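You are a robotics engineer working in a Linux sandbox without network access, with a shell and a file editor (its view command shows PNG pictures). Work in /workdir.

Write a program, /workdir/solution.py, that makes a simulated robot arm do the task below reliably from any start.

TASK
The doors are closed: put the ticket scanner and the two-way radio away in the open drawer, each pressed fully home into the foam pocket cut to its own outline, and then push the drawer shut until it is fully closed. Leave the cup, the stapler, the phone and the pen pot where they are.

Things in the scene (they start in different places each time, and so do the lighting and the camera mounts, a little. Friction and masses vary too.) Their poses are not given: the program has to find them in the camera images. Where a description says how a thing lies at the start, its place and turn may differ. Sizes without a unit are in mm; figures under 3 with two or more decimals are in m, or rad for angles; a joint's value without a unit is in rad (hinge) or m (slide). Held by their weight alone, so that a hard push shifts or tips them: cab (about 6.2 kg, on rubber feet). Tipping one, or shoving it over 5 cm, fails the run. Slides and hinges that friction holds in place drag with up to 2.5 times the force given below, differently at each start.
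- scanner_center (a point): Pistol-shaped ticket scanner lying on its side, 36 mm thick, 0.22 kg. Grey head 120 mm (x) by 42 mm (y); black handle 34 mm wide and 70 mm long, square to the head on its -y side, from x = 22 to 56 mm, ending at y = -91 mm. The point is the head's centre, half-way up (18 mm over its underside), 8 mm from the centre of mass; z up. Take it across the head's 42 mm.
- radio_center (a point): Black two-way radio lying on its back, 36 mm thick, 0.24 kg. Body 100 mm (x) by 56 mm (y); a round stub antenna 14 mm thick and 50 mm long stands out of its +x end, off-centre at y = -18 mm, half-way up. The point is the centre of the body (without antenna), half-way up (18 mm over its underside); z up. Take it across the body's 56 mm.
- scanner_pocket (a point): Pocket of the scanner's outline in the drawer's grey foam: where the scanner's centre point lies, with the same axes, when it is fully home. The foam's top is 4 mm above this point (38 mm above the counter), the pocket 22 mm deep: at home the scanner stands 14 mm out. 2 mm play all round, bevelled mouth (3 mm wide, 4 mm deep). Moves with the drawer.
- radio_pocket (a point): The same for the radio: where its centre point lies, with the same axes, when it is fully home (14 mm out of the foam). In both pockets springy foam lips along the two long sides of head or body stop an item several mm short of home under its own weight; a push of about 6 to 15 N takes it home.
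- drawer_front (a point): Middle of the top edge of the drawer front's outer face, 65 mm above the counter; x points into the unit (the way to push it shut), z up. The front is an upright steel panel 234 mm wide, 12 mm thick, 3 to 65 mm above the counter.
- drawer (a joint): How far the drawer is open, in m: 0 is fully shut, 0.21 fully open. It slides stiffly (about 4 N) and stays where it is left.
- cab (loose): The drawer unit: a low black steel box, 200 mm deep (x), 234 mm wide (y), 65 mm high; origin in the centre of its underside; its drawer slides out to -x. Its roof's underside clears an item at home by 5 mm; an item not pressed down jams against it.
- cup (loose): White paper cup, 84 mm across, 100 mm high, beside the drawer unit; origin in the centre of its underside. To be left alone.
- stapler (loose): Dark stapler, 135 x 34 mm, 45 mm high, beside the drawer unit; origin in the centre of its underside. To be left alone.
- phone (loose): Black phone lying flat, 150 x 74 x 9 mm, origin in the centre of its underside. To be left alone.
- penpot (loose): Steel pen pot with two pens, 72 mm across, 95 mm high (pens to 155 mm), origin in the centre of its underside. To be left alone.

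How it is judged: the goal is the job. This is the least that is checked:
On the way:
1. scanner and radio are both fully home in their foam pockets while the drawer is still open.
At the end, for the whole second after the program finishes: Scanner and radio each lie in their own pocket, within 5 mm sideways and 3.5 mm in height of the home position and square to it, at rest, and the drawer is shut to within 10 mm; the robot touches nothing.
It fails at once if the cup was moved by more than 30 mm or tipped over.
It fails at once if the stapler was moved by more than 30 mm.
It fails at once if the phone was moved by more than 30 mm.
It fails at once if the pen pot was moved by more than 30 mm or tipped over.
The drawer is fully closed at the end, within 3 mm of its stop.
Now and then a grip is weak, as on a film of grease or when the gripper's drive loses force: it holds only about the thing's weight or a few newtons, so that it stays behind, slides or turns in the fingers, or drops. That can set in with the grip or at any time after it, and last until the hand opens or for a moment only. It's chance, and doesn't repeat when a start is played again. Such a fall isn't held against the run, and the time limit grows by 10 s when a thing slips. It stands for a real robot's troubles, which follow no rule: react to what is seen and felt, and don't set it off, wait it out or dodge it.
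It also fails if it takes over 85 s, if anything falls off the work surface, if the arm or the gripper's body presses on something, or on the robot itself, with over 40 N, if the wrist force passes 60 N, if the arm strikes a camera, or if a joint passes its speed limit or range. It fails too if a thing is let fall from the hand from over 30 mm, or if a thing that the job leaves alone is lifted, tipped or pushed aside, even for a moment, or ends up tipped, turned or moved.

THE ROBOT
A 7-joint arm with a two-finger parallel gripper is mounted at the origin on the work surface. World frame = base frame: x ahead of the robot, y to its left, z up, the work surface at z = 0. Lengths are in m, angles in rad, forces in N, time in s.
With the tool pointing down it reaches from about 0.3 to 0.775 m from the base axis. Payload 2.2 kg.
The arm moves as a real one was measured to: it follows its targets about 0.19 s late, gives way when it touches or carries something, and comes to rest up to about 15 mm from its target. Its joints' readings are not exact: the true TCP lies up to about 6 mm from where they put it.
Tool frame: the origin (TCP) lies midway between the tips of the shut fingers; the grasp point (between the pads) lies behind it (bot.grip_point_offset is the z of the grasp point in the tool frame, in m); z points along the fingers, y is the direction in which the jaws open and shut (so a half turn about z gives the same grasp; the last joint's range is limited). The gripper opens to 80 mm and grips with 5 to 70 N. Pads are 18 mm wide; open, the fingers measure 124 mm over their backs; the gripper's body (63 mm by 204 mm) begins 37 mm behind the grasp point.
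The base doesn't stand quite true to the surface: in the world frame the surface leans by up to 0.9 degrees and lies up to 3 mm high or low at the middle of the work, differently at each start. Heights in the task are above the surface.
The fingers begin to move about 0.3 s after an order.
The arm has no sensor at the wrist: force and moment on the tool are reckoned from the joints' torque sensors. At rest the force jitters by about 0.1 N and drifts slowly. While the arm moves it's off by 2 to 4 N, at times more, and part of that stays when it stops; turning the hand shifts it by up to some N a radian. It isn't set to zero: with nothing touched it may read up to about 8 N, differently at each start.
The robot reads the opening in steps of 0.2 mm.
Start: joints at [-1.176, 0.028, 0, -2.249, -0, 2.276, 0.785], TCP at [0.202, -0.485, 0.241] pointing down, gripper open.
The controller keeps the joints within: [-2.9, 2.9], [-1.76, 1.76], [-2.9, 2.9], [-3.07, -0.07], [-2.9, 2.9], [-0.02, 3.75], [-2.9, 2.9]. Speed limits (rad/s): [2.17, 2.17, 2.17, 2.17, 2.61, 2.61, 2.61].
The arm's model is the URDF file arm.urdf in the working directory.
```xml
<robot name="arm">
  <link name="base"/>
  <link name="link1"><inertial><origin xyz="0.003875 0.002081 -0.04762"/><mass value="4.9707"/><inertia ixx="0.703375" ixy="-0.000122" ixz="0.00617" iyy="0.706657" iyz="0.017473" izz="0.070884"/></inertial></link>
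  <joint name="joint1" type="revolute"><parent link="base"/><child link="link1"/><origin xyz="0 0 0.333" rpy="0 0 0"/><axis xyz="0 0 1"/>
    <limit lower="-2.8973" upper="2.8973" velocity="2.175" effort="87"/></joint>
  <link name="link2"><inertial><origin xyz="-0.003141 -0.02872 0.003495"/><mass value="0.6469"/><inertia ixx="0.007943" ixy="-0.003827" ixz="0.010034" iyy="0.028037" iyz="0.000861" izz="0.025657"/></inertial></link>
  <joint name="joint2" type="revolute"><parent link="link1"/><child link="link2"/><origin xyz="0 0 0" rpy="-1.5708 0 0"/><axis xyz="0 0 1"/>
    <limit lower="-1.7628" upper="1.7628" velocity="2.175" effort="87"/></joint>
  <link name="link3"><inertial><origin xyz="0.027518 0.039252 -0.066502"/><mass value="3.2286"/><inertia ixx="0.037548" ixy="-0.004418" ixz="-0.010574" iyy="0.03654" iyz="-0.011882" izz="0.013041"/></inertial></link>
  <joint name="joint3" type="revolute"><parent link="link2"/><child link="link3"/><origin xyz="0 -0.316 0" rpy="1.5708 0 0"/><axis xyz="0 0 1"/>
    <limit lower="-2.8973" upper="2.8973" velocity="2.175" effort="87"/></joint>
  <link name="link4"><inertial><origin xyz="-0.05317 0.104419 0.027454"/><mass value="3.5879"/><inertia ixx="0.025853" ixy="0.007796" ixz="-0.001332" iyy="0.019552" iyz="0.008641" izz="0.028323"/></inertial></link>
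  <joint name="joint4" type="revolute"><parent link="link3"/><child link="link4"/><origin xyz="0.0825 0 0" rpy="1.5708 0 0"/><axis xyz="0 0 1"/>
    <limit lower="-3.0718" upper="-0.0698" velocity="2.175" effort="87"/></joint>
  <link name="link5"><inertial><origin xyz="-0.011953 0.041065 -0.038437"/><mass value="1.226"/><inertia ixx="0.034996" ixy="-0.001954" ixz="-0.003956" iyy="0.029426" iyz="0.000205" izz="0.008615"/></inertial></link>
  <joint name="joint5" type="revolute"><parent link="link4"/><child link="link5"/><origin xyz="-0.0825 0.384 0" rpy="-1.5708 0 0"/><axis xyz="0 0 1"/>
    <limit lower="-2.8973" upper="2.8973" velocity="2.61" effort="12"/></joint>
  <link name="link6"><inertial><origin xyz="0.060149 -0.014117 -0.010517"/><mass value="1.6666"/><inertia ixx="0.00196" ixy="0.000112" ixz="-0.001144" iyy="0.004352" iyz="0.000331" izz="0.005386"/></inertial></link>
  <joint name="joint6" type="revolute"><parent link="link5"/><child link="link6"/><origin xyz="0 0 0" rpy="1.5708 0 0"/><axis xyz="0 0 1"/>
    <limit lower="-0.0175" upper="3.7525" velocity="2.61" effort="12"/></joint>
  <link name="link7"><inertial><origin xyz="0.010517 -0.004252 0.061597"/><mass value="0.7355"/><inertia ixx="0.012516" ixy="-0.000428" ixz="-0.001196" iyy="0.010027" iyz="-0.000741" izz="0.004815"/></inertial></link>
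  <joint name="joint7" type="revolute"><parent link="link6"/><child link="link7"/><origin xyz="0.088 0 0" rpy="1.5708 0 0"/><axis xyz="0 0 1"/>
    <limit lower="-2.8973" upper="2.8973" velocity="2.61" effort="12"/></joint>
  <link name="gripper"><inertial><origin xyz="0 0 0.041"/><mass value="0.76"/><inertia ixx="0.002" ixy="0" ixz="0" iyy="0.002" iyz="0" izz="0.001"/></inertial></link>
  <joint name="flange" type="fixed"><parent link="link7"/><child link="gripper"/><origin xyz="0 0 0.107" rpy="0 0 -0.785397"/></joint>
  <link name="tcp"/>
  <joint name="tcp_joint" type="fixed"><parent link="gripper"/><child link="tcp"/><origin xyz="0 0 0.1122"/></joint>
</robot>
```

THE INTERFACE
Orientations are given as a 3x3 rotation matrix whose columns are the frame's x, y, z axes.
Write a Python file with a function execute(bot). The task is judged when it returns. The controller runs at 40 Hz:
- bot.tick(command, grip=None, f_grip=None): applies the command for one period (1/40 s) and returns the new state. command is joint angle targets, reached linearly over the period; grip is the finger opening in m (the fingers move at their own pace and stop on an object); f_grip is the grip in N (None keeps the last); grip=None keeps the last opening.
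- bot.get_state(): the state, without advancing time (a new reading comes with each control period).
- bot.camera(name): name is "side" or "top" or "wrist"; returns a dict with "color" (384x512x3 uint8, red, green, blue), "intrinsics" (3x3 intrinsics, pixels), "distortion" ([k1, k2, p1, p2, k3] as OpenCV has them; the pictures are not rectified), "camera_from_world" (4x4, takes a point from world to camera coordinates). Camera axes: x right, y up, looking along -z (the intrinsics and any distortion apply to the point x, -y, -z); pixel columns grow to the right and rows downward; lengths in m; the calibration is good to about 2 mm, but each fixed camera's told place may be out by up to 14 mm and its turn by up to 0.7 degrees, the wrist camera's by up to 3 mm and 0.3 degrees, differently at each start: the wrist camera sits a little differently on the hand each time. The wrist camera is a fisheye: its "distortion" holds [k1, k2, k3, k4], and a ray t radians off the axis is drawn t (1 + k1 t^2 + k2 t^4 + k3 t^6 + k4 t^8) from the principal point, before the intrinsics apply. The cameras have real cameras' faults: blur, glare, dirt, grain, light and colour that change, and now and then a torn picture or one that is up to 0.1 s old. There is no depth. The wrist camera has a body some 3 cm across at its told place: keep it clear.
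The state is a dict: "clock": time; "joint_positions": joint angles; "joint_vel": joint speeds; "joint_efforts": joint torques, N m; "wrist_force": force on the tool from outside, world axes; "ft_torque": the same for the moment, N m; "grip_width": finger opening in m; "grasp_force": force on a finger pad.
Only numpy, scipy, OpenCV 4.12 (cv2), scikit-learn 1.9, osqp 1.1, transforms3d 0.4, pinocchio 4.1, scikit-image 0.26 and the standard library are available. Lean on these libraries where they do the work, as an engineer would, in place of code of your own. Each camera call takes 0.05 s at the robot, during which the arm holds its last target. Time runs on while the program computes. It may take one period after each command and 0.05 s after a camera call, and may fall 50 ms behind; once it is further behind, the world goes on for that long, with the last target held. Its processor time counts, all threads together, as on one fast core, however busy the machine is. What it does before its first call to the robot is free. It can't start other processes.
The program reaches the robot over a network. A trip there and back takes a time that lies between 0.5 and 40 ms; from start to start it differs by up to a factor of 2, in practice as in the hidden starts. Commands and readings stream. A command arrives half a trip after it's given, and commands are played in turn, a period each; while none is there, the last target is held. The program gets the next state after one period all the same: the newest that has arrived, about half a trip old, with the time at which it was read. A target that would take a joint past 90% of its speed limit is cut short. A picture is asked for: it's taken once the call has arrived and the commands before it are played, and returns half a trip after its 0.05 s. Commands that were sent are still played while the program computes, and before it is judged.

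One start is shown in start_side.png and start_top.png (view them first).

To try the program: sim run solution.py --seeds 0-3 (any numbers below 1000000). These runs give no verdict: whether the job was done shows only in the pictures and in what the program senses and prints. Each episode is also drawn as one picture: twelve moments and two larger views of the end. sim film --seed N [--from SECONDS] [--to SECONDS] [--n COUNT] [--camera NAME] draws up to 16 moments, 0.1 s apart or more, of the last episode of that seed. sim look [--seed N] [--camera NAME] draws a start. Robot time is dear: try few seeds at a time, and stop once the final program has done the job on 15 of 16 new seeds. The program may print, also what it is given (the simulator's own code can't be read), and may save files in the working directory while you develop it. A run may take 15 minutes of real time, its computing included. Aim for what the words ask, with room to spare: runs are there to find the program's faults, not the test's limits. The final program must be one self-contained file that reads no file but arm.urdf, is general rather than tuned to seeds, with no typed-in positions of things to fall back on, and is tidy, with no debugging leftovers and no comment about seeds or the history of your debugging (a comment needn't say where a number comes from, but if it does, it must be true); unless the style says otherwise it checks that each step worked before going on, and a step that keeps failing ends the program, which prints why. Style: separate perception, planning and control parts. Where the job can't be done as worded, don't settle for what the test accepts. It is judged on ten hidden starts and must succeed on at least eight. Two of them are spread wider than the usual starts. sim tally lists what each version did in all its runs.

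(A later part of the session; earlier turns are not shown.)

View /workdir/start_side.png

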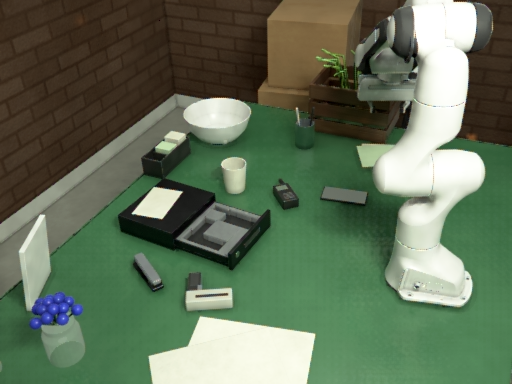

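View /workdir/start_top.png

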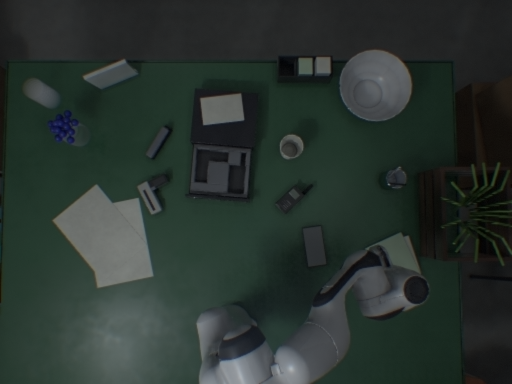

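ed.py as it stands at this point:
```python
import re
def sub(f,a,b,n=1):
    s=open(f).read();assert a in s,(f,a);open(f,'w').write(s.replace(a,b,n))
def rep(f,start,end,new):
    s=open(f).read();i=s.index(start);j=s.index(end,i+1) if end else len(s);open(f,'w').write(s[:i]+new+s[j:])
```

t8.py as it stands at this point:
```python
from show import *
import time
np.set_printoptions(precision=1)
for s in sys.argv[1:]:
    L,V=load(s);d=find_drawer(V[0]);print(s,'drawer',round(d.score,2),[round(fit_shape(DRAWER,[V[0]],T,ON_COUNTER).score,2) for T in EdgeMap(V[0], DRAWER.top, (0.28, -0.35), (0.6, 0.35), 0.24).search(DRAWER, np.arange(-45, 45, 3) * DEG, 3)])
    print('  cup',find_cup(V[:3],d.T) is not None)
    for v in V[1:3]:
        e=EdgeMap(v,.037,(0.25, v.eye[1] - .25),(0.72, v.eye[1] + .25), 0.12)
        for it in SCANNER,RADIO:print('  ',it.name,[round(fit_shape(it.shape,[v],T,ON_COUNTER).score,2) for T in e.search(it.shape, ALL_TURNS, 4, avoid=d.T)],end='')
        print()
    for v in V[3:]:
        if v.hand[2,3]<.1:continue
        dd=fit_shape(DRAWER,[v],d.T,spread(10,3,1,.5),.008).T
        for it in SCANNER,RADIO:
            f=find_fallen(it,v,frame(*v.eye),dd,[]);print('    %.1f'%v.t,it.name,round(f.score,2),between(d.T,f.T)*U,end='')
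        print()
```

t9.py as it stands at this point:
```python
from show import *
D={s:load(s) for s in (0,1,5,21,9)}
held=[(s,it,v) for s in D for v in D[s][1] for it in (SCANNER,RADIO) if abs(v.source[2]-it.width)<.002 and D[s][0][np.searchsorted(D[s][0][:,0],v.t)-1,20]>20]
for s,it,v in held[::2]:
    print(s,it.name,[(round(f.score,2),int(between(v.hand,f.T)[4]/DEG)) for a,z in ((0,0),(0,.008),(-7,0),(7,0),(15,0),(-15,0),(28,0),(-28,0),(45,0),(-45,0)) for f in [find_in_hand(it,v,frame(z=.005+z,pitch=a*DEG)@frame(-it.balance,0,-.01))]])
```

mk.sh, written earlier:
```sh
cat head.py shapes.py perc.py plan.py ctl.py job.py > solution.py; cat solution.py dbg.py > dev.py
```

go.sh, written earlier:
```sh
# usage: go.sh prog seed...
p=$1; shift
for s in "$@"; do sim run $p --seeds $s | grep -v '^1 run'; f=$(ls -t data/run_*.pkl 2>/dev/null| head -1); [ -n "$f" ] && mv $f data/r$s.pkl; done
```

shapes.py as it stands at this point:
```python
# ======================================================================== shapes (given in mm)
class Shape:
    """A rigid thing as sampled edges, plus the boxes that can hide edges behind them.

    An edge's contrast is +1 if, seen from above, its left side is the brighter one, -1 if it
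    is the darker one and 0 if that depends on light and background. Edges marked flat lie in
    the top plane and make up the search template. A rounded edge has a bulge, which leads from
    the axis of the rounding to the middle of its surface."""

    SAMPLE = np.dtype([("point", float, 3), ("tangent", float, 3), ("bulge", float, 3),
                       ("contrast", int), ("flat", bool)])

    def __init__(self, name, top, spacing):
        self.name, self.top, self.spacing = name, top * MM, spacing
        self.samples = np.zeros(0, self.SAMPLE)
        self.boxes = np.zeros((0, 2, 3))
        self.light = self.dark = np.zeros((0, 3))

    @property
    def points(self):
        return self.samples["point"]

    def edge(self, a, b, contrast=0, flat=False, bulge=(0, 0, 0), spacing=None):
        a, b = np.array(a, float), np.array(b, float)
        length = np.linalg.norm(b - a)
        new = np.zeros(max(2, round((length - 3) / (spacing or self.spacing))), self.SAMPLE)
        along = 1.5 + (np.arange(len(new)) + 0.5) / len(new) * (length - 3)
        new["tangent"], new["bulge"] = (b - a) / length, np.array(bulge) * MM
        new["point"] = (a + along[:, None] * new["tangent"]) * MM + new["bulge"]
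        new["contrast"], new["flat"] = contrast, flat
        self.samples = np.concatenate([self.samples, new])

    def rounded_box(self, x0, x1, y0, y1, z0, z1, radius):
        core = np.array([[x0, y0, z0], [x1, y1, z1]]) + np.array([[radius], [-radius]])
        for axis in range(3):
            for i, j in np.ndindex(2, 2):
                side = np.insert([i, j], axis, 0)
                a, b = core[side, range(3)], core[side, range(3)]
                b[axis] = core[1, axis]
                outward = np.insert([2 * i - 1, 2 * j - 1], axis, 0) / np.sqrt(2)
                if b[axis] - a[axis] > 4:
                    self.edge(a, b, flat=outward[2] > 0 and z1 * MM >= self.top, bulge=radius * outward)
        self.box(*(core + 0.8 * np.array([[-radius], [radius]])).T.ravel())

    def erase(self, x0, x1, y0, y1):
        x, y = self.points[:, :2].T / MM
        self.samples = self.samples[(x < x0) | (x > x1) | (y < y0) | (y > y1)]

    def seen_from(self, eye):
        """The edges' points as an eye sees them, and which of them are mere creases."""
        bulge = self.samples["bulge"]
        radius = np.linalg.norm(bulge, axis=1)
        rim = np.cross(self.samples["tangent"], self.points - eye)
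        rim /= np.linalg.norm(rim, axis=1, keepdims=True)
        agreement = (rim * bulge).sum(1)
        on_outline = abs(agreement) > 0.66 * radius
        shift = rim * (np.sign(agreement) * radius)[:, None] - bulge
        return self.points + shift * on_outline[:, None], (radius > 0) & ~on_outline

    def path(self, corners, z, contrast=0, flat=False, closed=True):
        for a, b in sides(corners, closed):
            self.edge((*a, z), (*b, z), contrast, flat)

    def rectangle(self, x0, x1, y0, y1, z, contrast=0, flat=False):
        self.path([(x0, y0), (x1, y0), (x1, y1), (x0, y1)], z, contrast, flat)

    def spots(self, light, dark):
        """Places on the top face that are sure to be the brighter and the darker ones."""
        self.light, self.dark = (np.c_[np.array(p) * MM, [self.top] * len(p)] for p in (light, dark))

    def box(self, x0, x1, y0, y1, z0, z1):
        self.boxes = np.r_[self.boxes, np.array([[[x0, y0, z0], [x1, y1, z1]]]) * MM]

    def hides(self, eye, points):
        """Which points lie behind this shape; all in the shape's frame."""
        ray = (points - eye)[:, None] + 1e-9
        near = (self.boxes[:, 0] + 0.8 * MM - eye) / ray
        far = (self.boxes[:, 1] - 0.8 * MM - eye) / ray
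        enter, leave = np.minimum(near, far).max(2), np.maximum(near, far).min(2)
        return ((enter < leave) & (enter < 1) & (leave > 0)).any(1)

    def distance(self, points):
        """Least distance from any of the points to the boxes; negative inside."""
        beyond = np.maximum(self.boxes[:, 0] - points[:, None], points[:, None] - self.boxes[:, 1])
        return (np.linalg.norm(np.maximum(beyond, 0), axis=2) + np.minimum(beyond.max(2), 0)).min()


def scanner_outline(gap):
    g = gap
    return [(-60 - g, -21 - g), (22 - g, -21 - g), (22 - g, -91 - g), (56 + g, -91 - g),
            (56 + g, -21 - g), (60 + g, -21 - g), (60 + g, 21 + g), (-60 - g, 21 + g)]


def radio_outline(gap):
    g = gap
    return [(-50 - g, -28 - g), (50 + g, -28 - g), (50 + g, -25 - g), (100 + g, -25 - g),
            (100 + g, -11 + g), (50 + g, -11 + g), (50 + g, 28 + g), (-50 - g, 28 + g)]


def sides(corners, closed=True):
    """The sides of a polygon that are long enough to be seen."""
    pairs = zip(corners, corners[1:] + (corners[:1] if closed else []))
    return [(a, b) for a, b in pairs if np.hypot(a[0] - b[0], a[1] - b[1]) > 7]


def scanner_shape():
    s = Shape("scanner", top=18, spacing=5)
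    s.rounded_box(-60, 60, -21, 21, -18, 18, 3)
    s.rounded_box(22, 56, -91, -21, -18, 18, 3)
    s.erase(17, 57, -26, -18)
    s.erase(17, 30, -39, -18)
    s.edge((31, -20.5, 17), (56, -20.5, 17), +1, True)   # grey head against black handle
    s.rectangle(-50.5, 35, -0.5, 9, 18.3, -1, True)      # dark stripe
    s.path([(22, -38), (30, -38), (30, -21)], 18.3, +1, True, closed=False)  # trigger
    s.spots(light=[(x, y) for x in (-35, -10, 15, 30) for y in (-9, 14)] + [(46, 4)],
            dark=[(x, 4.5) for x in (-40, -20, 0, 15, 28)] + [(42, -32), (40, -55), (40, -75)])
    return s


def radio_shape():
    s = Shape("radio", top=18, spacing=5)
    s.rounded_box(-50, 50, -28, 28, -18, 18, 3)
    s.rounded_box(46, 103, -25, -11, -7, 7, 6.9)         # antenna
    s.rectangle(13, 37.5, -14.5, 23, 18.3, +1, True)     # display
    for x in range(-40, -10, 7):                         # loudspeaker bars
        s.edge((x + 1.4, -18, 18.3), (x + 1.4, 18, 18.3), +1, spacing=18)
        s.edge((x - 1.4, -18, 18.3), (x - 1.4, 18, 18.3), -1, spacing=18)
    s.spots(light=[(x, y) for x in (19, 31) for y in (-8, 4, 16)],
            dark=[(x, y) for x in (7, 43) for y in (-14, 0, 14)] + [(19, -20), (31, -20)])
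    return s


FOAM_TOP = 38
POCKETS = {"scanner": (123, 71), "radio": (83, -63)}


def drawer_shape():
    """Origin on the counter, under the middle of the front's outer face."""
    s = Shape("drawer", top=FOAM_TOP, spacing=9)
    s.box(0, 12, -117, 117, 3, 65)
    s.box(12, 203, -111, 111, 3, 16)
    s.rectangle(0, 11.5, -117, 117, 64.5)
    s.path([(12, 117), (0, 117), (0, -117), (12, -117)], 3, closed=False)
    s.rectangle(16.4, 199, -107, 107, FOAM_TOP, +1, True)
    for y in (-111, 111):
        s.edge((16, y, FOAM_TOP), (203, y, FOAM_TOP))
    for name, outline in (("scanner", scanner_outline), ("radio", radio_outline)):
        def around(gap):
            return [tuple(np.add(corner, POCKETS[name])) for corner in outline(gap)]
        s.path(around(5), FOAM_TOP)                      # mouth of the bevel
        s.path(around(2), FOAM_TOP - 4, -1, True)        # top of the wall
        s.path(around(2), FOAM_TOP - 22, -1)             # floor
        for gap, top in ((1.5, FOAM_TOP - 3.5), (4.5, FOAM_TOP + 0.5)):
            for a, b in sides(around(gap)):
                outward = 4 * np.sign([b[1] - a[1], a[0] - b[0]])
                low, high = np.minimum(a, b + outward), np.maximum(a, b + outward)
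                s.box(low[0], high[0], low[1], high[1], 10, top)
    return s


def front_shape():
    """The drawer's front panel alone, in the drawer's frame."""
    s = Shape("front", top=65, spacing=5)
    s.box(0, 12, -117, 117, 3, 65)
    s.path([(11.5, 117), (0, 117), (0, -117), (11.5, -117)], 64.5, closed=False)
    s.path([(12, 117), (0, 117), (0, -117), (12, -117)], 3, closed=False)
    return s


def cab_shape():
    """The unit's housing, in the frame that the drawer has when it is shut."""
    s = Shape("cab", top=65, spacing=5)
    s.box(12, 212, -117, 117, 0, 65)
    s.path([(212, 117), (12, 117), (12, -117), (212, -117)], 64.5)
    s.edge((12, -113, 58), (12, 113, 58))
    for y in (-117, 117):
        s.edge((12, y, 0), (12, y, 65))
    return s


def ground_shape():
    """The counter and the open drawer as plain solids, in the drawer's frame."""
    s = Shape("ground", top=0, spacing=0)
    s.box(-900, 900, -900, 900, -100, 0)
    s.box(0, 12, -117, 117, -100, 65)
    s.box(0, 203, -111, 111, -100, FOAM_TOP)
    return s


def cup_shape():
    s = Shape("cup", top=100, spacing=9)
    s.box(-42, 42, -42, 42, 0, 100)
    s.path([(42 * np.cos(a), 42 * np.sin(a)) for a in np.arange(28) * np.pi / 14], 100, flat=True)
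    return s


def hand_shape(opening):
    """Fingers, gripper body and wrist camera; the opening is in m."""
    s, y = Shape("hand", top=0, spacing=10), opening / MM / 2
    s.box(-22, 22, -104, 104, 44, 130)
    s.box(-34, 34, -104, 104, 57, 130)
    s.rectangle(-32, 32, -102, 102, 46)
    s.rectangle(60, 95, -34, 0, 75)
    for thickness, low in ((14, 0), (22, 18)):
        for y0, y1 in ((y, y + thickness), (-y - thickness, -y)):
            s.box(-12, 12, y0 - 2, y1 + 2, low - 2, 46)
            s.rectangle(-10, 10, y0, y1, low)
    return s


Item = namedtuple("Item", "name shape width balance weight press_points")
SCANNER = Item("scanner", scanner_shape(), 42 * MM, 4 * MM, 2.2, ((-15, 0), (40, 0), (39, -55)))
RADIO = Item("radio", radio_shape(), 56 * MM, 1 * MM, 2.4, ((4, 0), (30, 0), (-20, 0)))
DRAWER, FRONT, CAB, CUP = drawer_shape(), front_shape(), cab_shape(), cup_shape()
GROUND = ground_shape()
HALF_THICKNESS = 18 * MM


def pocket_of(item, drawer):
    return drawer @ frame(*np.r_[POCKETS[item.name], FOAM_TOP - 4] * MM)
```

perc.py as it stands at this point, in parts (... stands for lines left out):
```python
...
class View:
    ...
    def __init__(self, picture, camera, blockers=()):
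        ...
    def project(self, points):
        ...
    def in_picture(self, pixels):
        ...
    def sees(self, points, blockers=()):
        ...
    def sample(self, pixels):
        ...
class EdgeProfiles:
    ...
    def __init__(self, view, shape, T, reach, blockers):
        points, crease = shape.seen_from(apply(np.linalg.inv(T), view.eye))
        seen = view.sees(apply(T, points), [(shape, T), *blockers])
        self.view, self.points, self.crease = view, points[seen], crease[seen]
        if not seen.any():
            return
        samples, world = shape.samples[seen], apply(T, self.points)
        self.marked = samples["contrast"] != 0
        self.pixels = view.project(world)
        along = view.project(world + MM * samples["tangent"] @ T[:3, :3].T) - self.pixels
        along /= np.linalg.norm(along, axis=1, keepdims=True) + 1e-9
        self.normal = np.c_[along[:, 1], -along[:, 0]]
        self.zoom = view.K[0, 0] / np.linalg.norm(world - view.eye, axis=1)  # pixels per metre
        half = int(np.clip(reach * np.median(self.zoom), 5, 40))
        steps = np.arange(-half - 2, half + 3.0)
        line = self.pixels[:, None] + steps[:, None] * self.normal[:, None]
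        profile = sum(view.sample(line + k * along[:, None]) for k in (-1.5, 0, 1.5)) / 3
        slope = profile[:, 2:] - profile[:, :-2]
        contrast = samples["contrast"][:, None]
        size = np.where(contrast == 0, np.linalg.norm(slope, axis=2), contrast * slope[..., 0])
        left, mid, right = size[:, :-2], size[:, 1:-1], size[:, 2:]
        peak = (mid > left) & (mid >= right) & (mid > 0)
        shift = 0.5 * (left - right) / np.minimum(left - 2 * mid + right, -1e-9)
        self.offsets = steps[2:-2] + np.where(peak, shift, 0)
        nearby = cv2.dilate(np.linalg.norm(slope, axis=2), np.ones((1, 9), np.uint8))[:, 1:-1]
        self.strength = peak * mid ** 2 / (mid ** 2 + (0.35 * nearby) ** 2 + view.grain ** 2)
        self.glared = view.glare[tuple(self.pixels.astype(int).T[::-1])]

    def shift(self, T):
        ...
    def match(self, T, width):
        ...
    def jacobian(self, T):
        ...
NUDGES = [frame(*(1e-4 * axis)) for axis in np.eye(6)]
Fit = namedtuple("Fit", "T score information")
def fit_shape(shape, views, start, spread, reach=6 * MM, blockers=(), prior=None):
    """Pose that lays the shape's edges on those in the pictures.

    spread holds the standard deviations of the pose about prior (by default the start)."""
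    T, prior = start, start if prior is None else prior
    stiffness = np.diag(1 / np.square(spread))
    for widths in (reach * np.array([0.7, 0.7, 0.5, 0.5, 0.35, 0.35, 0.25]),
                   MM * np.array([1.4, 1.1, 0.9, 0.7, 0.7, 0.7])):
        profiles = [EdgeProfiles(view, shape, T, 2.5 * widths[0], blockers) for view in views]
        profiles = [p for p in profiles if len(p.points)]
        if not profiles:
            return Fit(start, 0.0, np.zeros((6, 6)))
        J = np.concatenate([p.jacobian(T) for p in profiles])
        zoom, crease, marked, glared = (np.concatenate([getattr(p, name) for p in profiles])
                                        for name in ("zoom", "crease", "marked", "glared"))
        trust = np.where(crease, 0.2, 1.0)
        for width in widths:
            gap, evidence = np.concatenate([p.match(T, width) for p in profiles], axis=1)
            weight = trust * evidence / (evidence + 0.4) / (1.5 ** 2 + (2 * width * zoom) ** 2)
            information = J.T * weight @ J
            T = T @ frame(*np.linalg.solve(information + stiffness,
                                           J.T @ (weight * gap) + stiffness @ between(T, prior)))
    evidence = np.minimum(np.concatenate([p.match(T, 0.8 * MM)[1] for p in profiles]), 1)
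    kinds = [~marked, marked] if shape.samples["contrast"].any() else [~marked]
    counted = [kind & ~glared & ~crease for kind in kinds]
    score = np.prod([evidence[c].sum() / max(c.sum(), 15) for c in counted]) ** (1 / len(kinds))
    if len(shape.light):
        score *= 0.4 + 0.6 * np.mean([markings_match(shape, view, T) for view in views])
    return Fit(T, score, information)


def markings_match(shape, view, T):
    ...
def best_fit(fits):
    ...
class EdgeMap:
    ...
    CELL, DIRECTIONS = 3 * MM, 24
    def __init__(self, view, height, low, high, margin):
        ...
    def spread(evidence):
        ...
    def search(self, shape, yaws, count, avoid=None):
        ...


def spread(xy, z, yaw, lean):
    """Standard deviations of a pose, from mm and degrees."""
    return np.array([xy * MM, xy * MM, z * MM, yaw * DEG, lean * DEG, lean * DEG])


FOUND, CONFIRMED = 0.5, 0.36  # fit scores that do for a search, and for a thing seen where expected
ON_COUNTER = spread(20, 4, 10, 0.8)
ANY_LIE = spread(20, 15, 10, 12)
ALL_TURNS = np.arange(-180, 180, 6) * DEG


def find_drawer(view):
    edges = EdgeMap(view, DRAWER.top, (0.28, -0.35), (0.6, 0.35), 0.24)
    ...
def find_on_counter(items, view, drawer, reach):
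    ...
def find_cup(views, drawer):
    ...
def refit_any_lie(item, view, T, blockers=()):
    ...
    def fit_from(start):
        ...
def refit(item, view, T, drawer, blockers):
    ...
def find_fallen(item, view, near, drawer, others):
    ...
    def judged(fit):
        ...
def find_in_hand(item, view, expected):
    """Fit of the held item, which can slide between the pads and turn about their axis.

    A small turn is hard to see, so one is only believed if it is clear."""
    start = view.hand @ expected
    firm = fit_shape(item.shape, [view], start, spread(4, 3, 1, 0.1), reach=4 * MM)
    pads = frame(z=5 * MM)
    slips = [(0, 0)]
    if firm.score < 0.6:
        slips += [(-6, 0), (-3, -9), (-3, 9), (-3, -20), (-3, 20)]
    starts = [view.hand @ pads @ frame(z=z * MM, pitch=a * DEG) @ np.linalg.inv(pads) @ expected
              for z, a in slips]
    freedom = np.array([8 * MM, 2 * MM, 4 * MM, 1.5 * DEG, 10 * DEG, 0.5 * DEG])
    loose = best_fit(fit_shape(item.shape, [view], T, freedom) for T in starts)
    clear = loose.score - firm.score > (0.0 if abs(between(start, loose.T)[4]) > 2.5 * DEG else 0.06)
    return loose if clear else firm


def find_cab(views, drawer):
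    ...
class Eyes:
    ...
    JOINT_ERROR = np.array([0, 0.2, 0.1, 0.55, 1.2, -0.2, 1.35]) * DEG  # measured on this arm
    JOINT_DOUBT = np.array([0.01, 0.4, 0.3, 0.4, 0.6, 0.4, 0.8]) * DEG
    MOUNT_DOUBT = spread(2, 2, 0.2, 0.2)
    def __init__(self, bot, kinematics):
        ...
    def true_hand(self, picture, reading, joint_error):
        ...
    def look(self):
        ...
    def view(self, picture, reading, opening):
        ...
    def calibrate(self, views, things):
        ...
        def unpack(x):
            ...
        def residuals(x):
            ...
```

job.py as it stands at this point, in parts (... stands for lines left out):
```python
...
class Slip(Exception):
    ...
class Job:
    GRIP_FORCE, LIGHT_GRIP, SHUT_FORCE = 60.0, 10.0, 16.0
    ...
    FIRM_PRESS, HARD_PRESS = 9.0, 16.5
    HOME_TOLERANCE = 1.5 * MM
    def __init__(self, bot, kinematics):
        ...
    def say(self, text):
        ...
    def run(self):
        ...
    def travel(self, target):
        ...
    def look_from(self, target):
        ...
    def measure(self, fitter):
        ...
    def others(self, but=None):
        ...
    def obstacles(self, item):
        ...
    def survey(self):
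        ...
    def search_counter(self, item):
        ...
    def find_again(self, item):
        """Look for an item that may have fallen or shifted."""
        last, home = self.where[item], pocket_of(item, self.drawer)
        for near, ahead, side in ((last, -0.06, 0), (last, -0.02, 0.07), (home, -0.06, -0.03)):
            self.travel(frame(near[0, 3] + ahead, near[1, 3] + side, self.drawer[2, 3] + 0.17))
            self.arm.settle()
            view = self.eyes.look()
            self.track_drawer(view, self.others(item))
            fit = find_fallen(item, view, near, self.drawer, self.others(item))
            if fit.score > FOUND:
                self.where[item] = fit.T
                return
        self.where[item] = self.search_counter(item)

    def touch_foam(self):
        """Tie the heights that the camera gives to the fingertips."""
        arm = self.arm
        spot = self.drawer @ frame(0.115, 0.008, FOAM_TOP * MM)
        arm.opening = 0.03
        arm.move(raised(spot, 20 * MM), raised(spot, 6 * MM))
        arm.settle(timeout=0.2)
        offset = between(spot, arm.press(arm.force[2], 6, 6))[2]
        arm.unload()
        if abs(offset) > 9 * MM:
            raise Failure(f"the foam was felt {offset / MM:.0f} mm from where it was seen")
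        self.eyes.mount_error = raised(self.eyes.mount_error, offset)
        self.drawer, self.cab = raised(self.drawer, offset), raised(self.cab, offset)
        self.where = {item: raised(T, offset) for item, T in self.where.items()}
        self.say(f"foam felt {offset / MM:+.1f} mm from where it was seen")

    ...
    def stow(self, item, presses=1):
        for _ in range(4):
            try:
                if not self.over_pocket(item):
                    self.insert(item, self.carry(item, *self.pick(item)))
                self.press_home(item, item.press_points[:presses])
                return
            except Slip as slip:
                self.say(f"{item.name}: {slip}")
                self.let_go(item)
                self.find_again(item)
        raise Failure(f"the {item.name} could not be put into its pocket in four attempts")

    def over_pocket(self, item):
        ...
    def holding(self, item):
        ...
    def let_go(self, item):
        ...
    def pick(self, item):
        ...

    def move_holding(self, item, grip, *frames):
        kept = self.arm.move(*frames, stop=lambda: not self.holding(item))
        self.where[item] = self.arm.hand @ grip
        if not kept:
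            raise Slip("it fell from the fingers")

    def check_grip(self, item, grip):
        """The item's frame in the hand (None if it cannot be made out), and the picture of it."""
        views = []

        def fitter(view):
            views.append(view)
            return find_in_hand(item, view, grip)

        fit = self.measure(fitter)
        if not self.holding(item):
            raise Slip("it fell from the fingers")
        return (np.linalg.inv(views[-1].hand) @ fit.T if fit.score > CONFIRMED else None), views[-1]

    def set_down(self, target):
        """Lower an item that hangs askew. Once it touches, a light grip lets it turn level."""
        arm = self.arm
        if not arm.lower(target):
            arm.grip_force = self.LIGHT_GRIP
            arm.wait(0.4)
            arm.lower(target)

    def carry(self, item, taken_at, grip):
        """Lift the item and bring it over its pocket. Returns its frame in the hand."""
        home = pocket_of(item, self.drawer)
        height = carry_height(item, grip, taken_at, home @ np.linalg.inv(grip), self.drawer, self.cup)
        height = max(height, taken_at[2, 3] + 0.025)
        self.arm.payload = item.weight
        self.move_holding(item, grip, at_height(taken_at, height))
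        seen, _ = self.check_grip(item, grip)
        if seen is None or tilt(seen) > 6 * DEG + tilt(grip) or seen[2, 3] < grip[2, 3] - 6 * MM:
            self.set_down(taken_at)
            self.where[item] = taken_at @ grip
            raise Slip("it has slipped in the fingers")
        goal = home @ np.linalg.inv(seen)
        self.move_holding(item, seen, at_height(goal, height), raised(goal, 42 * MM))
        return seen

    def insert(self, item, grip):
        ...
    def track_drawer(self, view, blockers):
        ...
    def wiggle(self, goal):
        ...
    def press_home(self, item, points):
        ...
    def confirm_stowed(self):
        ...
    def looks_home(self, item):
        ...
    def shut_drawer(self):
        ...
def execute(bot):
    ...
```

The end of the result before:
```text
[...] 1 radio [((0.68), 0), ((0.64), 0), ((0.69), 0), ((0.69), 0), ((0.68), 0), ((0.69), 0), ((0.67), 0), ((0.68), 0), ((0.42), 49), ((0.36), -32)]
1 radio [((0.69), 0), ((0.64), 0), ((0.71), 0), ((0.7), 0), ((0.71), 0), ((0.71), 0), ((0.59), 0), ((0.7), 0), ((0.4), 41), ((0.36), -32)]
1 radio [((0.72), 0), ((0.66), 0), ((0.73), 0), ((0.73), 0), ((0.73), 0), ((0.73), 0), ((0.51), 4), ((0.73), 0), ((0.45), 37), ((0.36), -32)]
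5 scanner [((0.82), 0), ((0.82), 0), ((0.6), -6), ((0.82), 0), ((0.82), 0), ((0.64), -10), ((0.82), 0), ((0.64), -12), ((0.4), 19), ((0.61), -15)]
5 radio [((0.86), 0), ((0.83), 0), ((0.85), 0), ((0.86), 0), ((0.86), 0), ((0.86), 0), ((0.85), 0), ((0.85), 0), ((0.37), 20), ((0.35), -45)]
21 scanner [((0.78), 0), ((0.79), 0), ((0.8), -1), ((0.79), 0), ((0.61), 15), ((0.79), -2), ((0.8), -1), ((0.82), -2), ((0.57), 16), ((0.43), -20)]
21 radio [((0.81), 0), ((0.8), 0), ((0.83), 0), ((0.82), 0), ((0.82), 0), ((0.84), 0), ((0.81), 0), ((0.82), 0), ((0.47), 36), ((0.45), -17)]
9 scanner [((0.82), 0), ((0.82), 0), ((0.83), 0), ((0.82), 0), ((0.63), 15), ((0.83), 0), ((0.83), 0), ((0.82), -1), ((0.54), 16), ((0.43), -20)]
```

```bash
cd /workdir; python3 - <<'E'
from ed import *
sub('shapes.py','("contrast", int), ("flat", bool)]','("contrast", int), ("flat", bool), ("part", int)]')
sub('shapes.py','''        new["contrast"], new["flat"] = contrast, flat
''','''        new["contrast"], new["flat"], new["part"] = contrast, flat, self.part
''')
sub('shapes.py','''        self.boxes = np.zeros((0, 2, 3))
''','''        self.part = 0  # edges are added to this part; a good fit needs evidence for every part
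        self.boxes = np.zeros((0, 2, 3))
''')
sub('shapes.py','''    s.rounded_box(22, 56''','''    s.part = 1
    s.rounded_box(22, 56''')
sub('shapes.py','''    s.edge((31, -20.5''','''    s.part = 2
    s.edge((31, -20.5''')
sub('shapes.py','''    s.rounded_box(46, 103''','''    s.part = 1
    s.rounded_box(46, 103''')
sub('shapes.py','''    s.rectangle(13, 37.5''','''    s.part = 2
    s.rectangle(13, 37.5''')
sub('shapes.py','''    for name, outline in (("scanner", scanner_outline)''','''    s.part = 1
    for name, outline in (("scanner", scanner_outline)''')
sub('perc.py','self.marked = samples["contrast"] != 0','self.part = samples["part"]')
sub('perc.py','zoom, crease, marked, glared','zoom, crease, part, glared');sub('perc.py','"marked", "glared"','"part", "glared"')
rep('perc.py','    kinds = [~marked','    if len(shape.light)','''    telling = ~glared & ~crease
    shares = [(evidence[telling & (part == k)].sum() + 1.5) / ((telling & (part == k)).sum() + 3)
              for k in range(shape.part + 1)]
    score = np.prod(shares) ** (1 / len(shares)) * min(1.0, telling.sum() / 30)
''')
sub('perc.py','''    if firm.score < 0.6:
        slips += [(-6, 0), (-3, -9), (-3, 9), (-3, -20), (-3, 20)]''','''    if firm.score < 0.7:
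        slips += [(-6, 0)] + [(-3, angle) for angle in (-9, 9, -20, 20, -35, 35)]''')
E
sh mk.sh; python3 t8.py 0 1 5 21 9 | sed 's/np.float..//g' | cut -c1-150 | head -70; python3 t9.py | sed 's/np.float..//g'
```

```text
0 drawer 0.57 [(0.57), (0.33), (0.34)]
  cup True
   scanner [(0.2), (0.19), (0.19), (0.08)]   radio [(0.76), (0.22), (0.17), (0.39)]
   scanner [(0.54), (0.12), (0.27), (0.23)]   radio [(0.21), (0.11), (0.25), (0.29)]
    6.2 scanner 0.73 [ 42.5 259.   23.5   4.7  -1.7   2.4]    6.2 radio 0.3 [ 65.5 250.   25.9   4.5  -3.1 -17.5]
    7.7 scanner 0.51 [ -4.   -2.1  12.3 -83.9  -8.4 -10.5]    7.7 radio 0.37 [  89.2 -168.    48.6 -129.7   10.7    3.8]
    11.9 scanner 0.74 [ 42.5 257.2  22.1   4.7   1.   -0.4]    11.9 radio 0.28 [63.5 78.1 16.4  0.4  1.8  0.2]
    14.7 scanner 0.3 [120.2  87.3  20.2   2.4  -2.4   5.6]    14.7 radio 0.41 [  -0.   254.4   34.7 -174.3   -1.1    2.4]
    23.4 scanner 0.45 [ 201.7 -247.    40.4  146.2   -7.   -26.6]    23.4 radio 0.75 [  43.9 -248.6   16.3   36.9    3.6   -1. ]
    26.2 scanner 0.46 [ 140.  -214.6   30.    36.1   -3.4    2.7]    26.2 radio 0.36 [  21.3 -245.7   37.6  -47.8  -17.9   -5.4]
    34.4 scanner 0.53 [  73.9  -30.6   15.8 -179.     4.6   -0.9]    34.4 radio 0.7 [ 85.6 -60.9  37.9   1.   -1.8   3.2]
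    34.4 scanner 0.54 [ 45.2 -29.1  18.2 178.9  -9.8  -4.7]    34.4 radio 0.7 [ 85.7 -60.9  37.9   1.   -1.9   3.1]
    34.7 scanner 0.54 [ 40.4 -30.3  14.1 178.6 -10.3  -3.4]    34.7 radio 0.71 [ 85.6 -61.   37.9   1.   -1.8   3.2]
    34.7 scanner 0.55 [122.7  68.8  38.1   2.    3.    0.9]    34.7 radio 0.71 [ 85.4 -61.   37.7   0.9  -1.6   3.3]
    48.5 scanner 0.36 [283.8  60.1  50.6  93.    3.    1.5]    48.5 radio 0.37 [310.2  31.8  46.7 -76.9   5.7   5.5]
1 drawer 0.53 [(0.53), (0.34), (0.34)]
  cup True
   scanner [(0.8), (0.36), (0.22), (0.37)]   radio [(0.23), (0.23), (0.17), (0.24)]
   scanner [(0.28), (0.31), (0.28), (0.28)]   radio [(0.67), (0.32), (0.23), (0.16)]
    6.1 scanner 0.4 [122.7  69.2  33.6   0.1   1.3  -5.9]    6.1 radio 0.33 [  65.8   71.5   19.3 -175.4  -12.2    9.3]
    10.5 scanner 0.78 [ -16.5 -249.3   19.9    5.    -0.1    2.8]    10.5 radio 0.34 [   4.5 -254.5   29.2    5.7    4.2   12.7]
    13.2 scanner 0.45 [ -71.3 -228.1   52.4 -175.     0.5  -25.3]    13.2 radio 0.39 [ -57.  -250.8   36.4 -175.6    1.4    7. ]
    22.2 scanner 0.68 [121.7  71.6  39.3   2.   -1.8   1. ]    22.2 radio 0.76 [  6.2 262.9  24.6 -17.3   2.   -2.6]
    25.0 scanner 0.75 [123.2  72.5  40.6   1.3  -1.3   0.5]    25.0 radio 0.38 [ 100.8   83.7   25.  -177.5    4.8   18.4]
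    25.2 scanner 0.79 [123.2  72.3  40.3   1.4  -1.4   0.7]    25.2 radio 0.34 [ 92.2 252.1  63.9 166.3   6.6   3.2]
    28.3 scanner 0.66 [119.4  83.   54.5   5.1  -7.2   5.7]    28.3 radio 0.79 [  5.6 263.6  24.9 -17.5   4.2  -2.6]
    29.3 scanner 0.75 [121.2  82.3  48.5   2.5  -2.    3.6]    29.3 radio 0.78 [  6.1 264.   24.4 -17.3   2.3  -2.5]
    32.1 scanner 0.77 [123.2  72.2  40.3   1.4  -1.3   0.5]    32.1 radio 0.4 [ 40.  269.9  74.1 -21.8   4.4   1.9]
    32.3 scanner 0.76 [123.2  71.9  39.9   1.3  -1.3   0.4]    32.3 radio 0.41 [  66.1   82.9   23.5 -174.9    8.2   15.6]
    35.4 scanner 0.61 [117.6  83.4  55.3  -2.9   4.5   4.4]    35.4 radio 0.79 [  5.1 264.9  24.5 -17.5   4.5  -2.7]
    36.4 scanner 0.71 [121.7  72.3  40.2   3.3  -2.6  -0.9]    36.4 radio 0.76 [  5.8 265.3  24.5 -17.2   2.2  -2.6]
    39.1 scanner 0.76 [123.1  71.9  40.    1.5  -1.5   0.4]    39.1 radio 0.42 [  65.4   76.2   17.7 -175.7    8.3   28.2]
    39.3 scanner 0.76 [123.2  71.5  39.6   1.5  -1.5   0.2]    39.3 radio 0.37 [ 40.  273.3  70.6 -16.8  16.6   3.8]
    42.4 scanner 0.64 [117.9  82.3  53.6  -2.    3.5   4.2]    42.4 radio 0.8 [  5.2 266.2  24.6 -17.3   4.7  -2.7]
    43.4 scanner 0.73 [121.1  81.3  47.5   2.9  -2.1   3.1]    43.4 radio 0.75 [  5.9 266.5  24.6 -17.2   2.1  -2.6]
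    46.2 scanner 0.76 [123.   71.3  39.4   1.7  -1.6   0.2]    46.2 radio 0.36 [ 36.5 274.   68.1 -21.2  11.2   2.3]
    46.4 scanner 0.78 [123.2  71.   39.1   1.9  -1.7   0.4]    46.4 radio 0.4 [ 39.4 272.2  73.2 -20.8   5.2   2.1]
    49.5 scanner 0.65 [117.8  81.4  52.3  -1.4   2.4   4.2]    49.5 radio 0.77 [  5.3 267.4  24.8 -17.2   4.4  -2.6]
5 drawer 0.55 [(0.55), (0.32), (0.3)]
  cup True
   scanner [(0.29), (0.21), (0.09), (0.24)]   radio [(0.78), (0.18), (0.45), (0.3)]
   scanner [(0.62), (0.33), (0.38), (0.1)]   radio [(0.24), (0.15), (0.16), (0.27)]
    6.2 scanner 0.46 [120.7  72.2  31.3   0.5   1.6   3.6]    6.2 radio 0.31 [ 81.3 -63.5  19.   -2.4   8.2  -6.8]
    10.6 scanner 0.58 [ -4.3 253.2  26.5 -46.2  -0.2   1.8]    10.6 radio 0.28 [  8.5 193.3  42.8  55.2  -4.3  -7.1]
    13.4 scanner 0.49 [-19.1 330.5  21.5 133.1   1.3 -23.9]    13.4 radio 0.44 [ -23.8  299.7   72.6 -137.7   -0.2   -7.2]
    22.9 scanner 0.54 [122.   96.6  28.6   9.    1.2   5.3]    22.9 radio 0.75 [  32.1 -251.5   14.7   -6.1    2.4   -2.1]
    25.7 scanner 0.6 [121.6  70.8  38.2   0.4  -0.4  -0.5]    25.7 radio 0.39 [ 83.1 -66.   35.8   6.2   3.8 -17.3]
    33.6 scanner 0.65 [122.6  70.7  38.8   2.2   2.4  -0.3]    33.6 radio 0.75 [ 83.8 -60.7  37.3   0.2  -0.4   4.2]
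    33.6 scanner 0.68 [122.   69.8  40.5  -1.   -3.8  -0.6]    33.6 radio 0.75 [ 83.9 -60.7  37.4   0.1  -0.4   4.3]
    33.6 scanner 0.67 [121.7  70.2  39.6  -0.8  -3.3  -0.7]    33.6 radio 0.75 [ 83.8 -60.8  37.2   0.1  -0.3   4.2]
    40.0 scanner 0.33 [189.6  84.8  24.3 -89.7  -3.8   5.4]    40.0 radio 0.33 [160.3  68.3  29.3  93.9   1.5 -13.1]
21 drawer 0.56 [(0.56), (0.32), (0.36)]
  cup True
   scanner [(0.12), (0.12), (0.08), (0.25)]   radio [(0.66), (0.32), (0.37), (0.16)]
   scanner [(0.74), (0.07), (0.26), (0.27)]   radio [(0.25), (0.18), (0.21), (0.23)]
    6.4 scanner 0.33 [122.7  71.8  42.6  -1.8  -8.7  -1.5]    6.4 radio 0.35 [ 81.  -64.2  18.8  -4.1   7.7   5.1]
    10.8 scanner 0.71 [ 42.  254.   27.6  47.8   0.2  -1.9]    10.8 radio 0.31 [ 63.1 266.9  28.6  46.6  -5.9  -4.8]
    13.6 scanner 0.43 [ -46.   223.1   10.1 -130.9   -5.3  -12. ]    13.6 radio 0.37 [ 10.2 196.4  57.3  47.6   0.2  11.3]
    23.3 scanner 0.43 [ 218.4 -251.4   20.2  164.6   -4.5   -4.6]    23.3 radio 0.75 [  26.8 -262.6   16.7   51.5    1.6   -3.8]
    26.1 scanner 0.41 [ 11.1 -76.8  14.8  92.1   3.1   7. ]    26.1 radio 0.32 [ 49.5 -75.   13.7 178.3  13.3  -2.9]
    34.6 scanner 0.72 [122.5  71.1  41.6  -1.2  -2.9   1.1]    34.6 radio 0.7 [ 86.1 -58.   42.4   1.2  -3.    0.9]
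    34.6 scanner 0.71 [123.1  72.   39.9   1.7   2.4   1. ]    34.6 radio 0.65 [ 83.3 -59.8  37.8  -0.3   0.5   5.3]
    34.6 scanner 0.71 [123.1  71.9  40.    1.7   2.4   0.7]    34.6 radio 0.65 [ 83.2 -59.9  37.7  -0.4   0.7   5.4]
    41.2 scanner 0.37 [211.7  98.2  13.8  92.9   5.3  -0.7]    41.2 radio 0.29 [313.1  33.6  55.9 -75.1  -2.8  -4.8]
9 drawer 0.65 [(0.65), (0.65), (0.34)]
  cup True
   scanner [(0.8), (0.11), (0.31), (0.32)]   radio [(0.11), (0.13), (0.17), (0.17)]
   scanner [(0.05), (0.08), (0.1), (0.24)]   radio [(0.34), (0.14), (0.18), (0.26)]
    6.5 scanner 0.48 [121.3  69.4  24.1   2.4  -7.   14.5]    6.5 radio 0.75 [ 40.2 264.8  17.2 -51.6   2.6  -1.9]
    8.0 scanner 0.37 [123.7  67.1  41.3  -1.4  -4.3  14. ]    8.0 radio 0.28 [ 82.4 -62.2  18.6 178.    5.2   9. ]
0 scanner [((0.73), 0), ((0.69), 0), ((0.72), -1), ((0.72), -1), ((0.71), 0), ((0.71), -1), ((0.71), 0), ((0.72), 0), ((0.71), 0), ((0.72), -1)]
0 radio [((0.79), 0), ((0.77), 0), ((0.81), 1), ((0.72), 6), ((0.8), 0), ((0.81), 0), ((0.8), 0), ((0.8), 0), ((0.69), 6), ((0.8), 0)]
0 radio [((0.71), 0), ((0.7), 0), ((0.72), 0), ((0.72), 0), ((0.71), 0), ((0.72), 0), ((0.71), 0), ((0.71), 0), ((0.46), 5), ((0.72), 0)]
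1 scanner [((0.67), 0), ((0.66), 0), ((0.68), 0), ((0.67), 0), ((0.67), 0), ((0.66), 0), ((0.67), 0), ((0.67), 0), ((0.67), 0), ((0.66), -1)]
1 radio [((0.71), 0), ((0.68), 0), ((0.72), 0), ((0.72), 0), ((0.72), 0), ((0.73), 0), ((0.73), 0), ((0.72), 0), ((0.44), 40), ((0.73), 0)]
1 radio [((0.67), 0), ((0.65), 0), ((0.67), 0), ((0.68), 0), ((0.67), 0), ((0.68), 0), ((0.67), 0), ((0.67), 0), ((0.45), 49), ((0.67), 0)]
1 radio [((0.69), 0), ((0.65), 0), ((0.7), 0), ((0.69), 0), ((0.7), 0), ((0.7), 0), ((0.69), 0), ((0.7), 0), ((0.44), 41), ((0.69), 0)]
1 radio [((0.71), 0), ((0.66), 0), ((0.72), 0), ((0.72), 0), ((0.72), 0), ((0.72), 0), ((0.72), 0), ((0.71), 0), ((0.48), 37), ((0.71), 0)]
5 scanner [((0.8), 0), ((0.79), 0), ((0.8), 0), ((0.8), 0), ((0.8), 0), ((0.8), 0), ((0.8), 0), ((0.79), 0), ((0.79), 0), ((0.6), -15)]
5 radio [((0.83), 0), ((0.81), 0), ((0.84), 0), ((0.83), 0), ((0.83), 0), ((0.84), 0), ((0.83), 0), ((0.83), 0), ((0.83), 0), ((0.83), 0)]
21 scanner [((0.76), 0), ((0.76), 0), ((0.77), -1), ((0.77), 0), ((0.77), -1), ((0.76), -1), ((0.78), -2), ((0.78), -2), ((0.76), -1), ((0.62), -6)]
21 radio [((0.79), 0), ((0.77), 0), ((0.8), 0), ((0.81), 0), ((0.79), 0), ((0.81), 0), ((0.79), 0), ((0.79), 0), ((0.48), 36), ((0.81), 0)]
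9 scanner [((0.79), 0), ((0.8), 0), ((0.79), 0), ((0.8), 0), ((0.79), 0), ((0.8), 0), ((0.8), 0), ((0.79), 0), ((0.79), 0), ((0.78), -1)]
```

```bash
cd /workdir; python3 - <<'E'
from ed import *
rep('perc.py','FOUND, CONFIRMED','ON_COUNTER =','''# Fit scores: beyond doubt, enough in a search, enough for a thing seen where it was expected.
CERTAIN, FOUND, CONFIRMED = 0.62, 0.5, 0.36
''')
rep('job.py','        last, home = self','    def touch_foam','''        last, home = self.where[item], pocket_of(item, self.drawer)
        fits = []
        for near, ahead, side in ((last, -0.06, 0), (last, -0.02, 0.07), (home, -0.06, -0.03)):
            self.travel(frame(near[0, 3] + ahead, near[1, 3] + side, self.drawer[2, 3] + 0.17))
            self.arm.settle()
            view = self.eyes.look()
            self.track_drawer(view, self.others(item))
            fits.append(find_fallen(item, view, near, self.drawer, self.others(item)))
            if fits[-1].score > CERTAIN:
                break
        fit = best_fit(fits)
        self.where[item] = fit.T if fit.score > FOUND else self.search_counter(item)

''')
sub('job.py','def check_grip(self, item, grip):','def check_grip(self, item, grip, needed=FOUND):')
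sub('job.py','@ fit.T if fit.score > CONFIRMED else None','@ fit.T if fit.score > needed else None')
sub('job.py','def carry(self, item, taken_at, grip):','def carry(self, item, taken_at, grip, needed):')
sub('job.py','seen, _ = self.check_grip(item, grip)','seen, _ = self.check_grip(item, grip, needed)')
sub('job.py','''        for _ in range(4):
''','''        for needed in (FOUND, CONFIRMED, CONFIRMED, CONFIRMED):
''')
sub('job.py','self.carry(item, *self.pick(item))','self.carry(item, *self.pick(item), needed)')
sub('dbg.py',"'gf %.0f","'gf %.0f")
E
sh mk.sh; sh go.sh dev.py 1 9 8 11 13 28 > log1.txt; grep -v -e '^         ' log1.txt; grep -o 'fit 0\.[0-5].*' log1.txt; grep -o 'gf [1-5][0-9] .*' log1.txt
```

```text
seed 1: ran (41.78 s, 0.9 s of it while the program computed)
  peaks (forces smoothed over 0.04 s; joint_speed as a share of its limit): {'wrist_N': 24.54, 'joint_speed': 0.59}
  printed:
      6.2 s  drawer found, 196 mm open
      8.7 s  foam felt +1.5 mm from where it was seen
     12.8 s  scanner grasped
     20.6 s  scanner pressed, its top +0.2 mm from home
     24.6 s  radio grasped
     32.3 s  radio pressed, its top +0.0 mm from home
     33.6 s  scanner seen 0.5 mm beside and -0.5 mm above home
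     33.6 s  radio seen 0.7 mm beside and -0.3 mm above home
     40.2 s  drawer pushed: felt +0.2 mm, seen +1.3 mm from shut
     40.2 s  done
seed 1 drawn, picture: /workdir/pics/film_13_1.png
seed 9: ran (44.82 s, 0.53 s of it while the program computed)
  peaks (forces smoothed over 0.04 s; joint_speed as a share of its limit): {'wrist_N': 19.36, 'joint_speed': 0.66}
  printed:
      7.8 s  drawer found, 205 mm open
      9.9 s  foam felt +0.9 mm from where it was seen
     13.9 s  scanner grasped
     21.7 s  scanner pressed, its top +0.5 mm from home
     26.1 s  radio grasped
     35.5 s  radio pressed, its top +0.7 mm from home
     36.8 s  scanner seen 1.2 mm beside and +0.3 mm above home
     36.8 s  radio seen 0.6 mm beside and -0.3 mm above home
     43.2 s  drawer pushed: felt +1.8 mm, seen +2.0 mm from shut
     43.2 s  done
seed 9 drawn, picture: /workdir/pics/film_14_9.png
seed 8: ran (48.35 s, 0.77 s of it while the program computed)
  peaks (forces smoothed over 0.04 s; joint_speed as a share of its limit): {'wrist_N': 20.89, 'joint_speed': 0.67}
  printed:
      6.2 s  drawer found, 208 mm open
      8.6 s  foam felt +1.3 mm from where it was seen
     12.9 s  scanner grasped
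     13.4 s  scanner: it fell from the fingers
     17.8 s  scanner grasped
     25.3 s  scanner pressed, its top -0.2 mm from home
     29.4 s  radio grasped
     38.8 s  radio pressed, its top +0.7 mm from home
     40.1 s  scanner seen 1.8 mm beside and +0.7 mm above home
     40.1 s  radio seen 0.3 mm beside and +0.5 mm above home
     46.8 s  drawer pushed: felt +1.1 mm, seen +1.8 mm from shut
     46.8 s  done
seed 8 drawn, picture: /workdir/pics/film_15_8.png
seed 11: ran (42.04 s, 0.44 s of it while the program computed)
  peaks (forces smoothed over 0.04 s; joint_speed as a share of its limit): {'wrist_N': 18.39, 'joint_speed': 0.59}
  printed:
      6.4 s  drawer found, 193 mm open
      8.8 s  foam felt +2.9 mm from where it was seen
     12.8 s  scanner grasped
     20.0 s  scanner pressed, its top -0.3 mm from home
     24.4 s  radio grasped
     32.6 s  radio pressed, its top +0.7 mm from home
     34.0 s  scanner seen 2.1 mm beside and +1.4 mm above home
     34.0 s  radio seen 0.4 mm beside and +0.2 mm above home
     40.5 s  drawer pushed: felt -1.3 mm, seen +1.1 mm from shut
     40.5 s  done
seed 11 drawn, picture: /workdir/pics/film_16_11.png
seed 13: ran (41.03 s, 0.6 s of it while the program computed)
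  peaks (forces smoothed over 0.04 s; joint_speed as a share of its limit): {'wrist_N': 22.77, 'joint_speed': 0.59}
  printed:
      6.5 s  drawer found, 192 mm open
      8.7 s  foam felt +0.7 mm from where it was seen
     12.8 s  scanner grasped
     19.9 s  scanner pressed, its top +0.4 mm from home
     24.1 s  radio grasped
     31.6 s  radio pressed, its top +0.2 mm from home
     33.0 s  scanner seen 0.9 mm beside and +0.2 mm above home
     33.0 s  radio seen 0.8 mm beside and +0.6 mm above home
     39.5 s  drawer pushed: felt +1.2 mm, seen +1.9 mm from shut
     39.5 s  done
seed 13 drawn, picture: /workdir/pics/film_17_13.png
seed 28: ran (42.67 s, 0.81 s of it while the program computed)
  peaks (forces smoothed over 0.04 s; joint_speed as a share of its limit): {'wrist_N': 18.46, 'joint_speed': 0.67}
  printed:
      6.2 s  drawer found, 192 mm open
      8.5 s  foam felt +3.3 mm from where it was seen
     12.5 s  scanner grasped
     20.9 s  scanner pressed, its top -0.3 mm from home
     25.2 s  radio grasped
     33.3 s  radio pressed, its top +0.7 mm from home
     34.7 s  scanner seen 2.1 mm beside and +1.1 mm above home
     34.7 s  radio seen 0.7 mm beside and -1.2 mm above home
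     41.1 s  drawer pushed: felt +3.4 mm, seen +2.1 mm from shut
     41.1 s  done
seed 28 drawn, picture: /workdir/pics/film_18_28.png
fit 0.59 in hand [-1.04 -1.26 -2.98  0.31  0.   -0.01] world [429.58 106.69 102.8  -46.94  -0.52  -0.45] gf 60 w 55.6
fit 0.50 in hand [-1.93 -0.63 -4.09 -0.09  0.01  0.  ] world [ 427.32 -300.18   97.61    8.6    -0.11   -0.06] gf 60 w 55.6
fit 0.59 in hand [  8.41 -78.82 -91.04   0.18  -0.41   1.36] world [ 533.85 -108.05   36.83   -4.08   -0.4     1.32] gf 0 w 49.9
gf 37 w 41.6
gf 37 w 41.6
```

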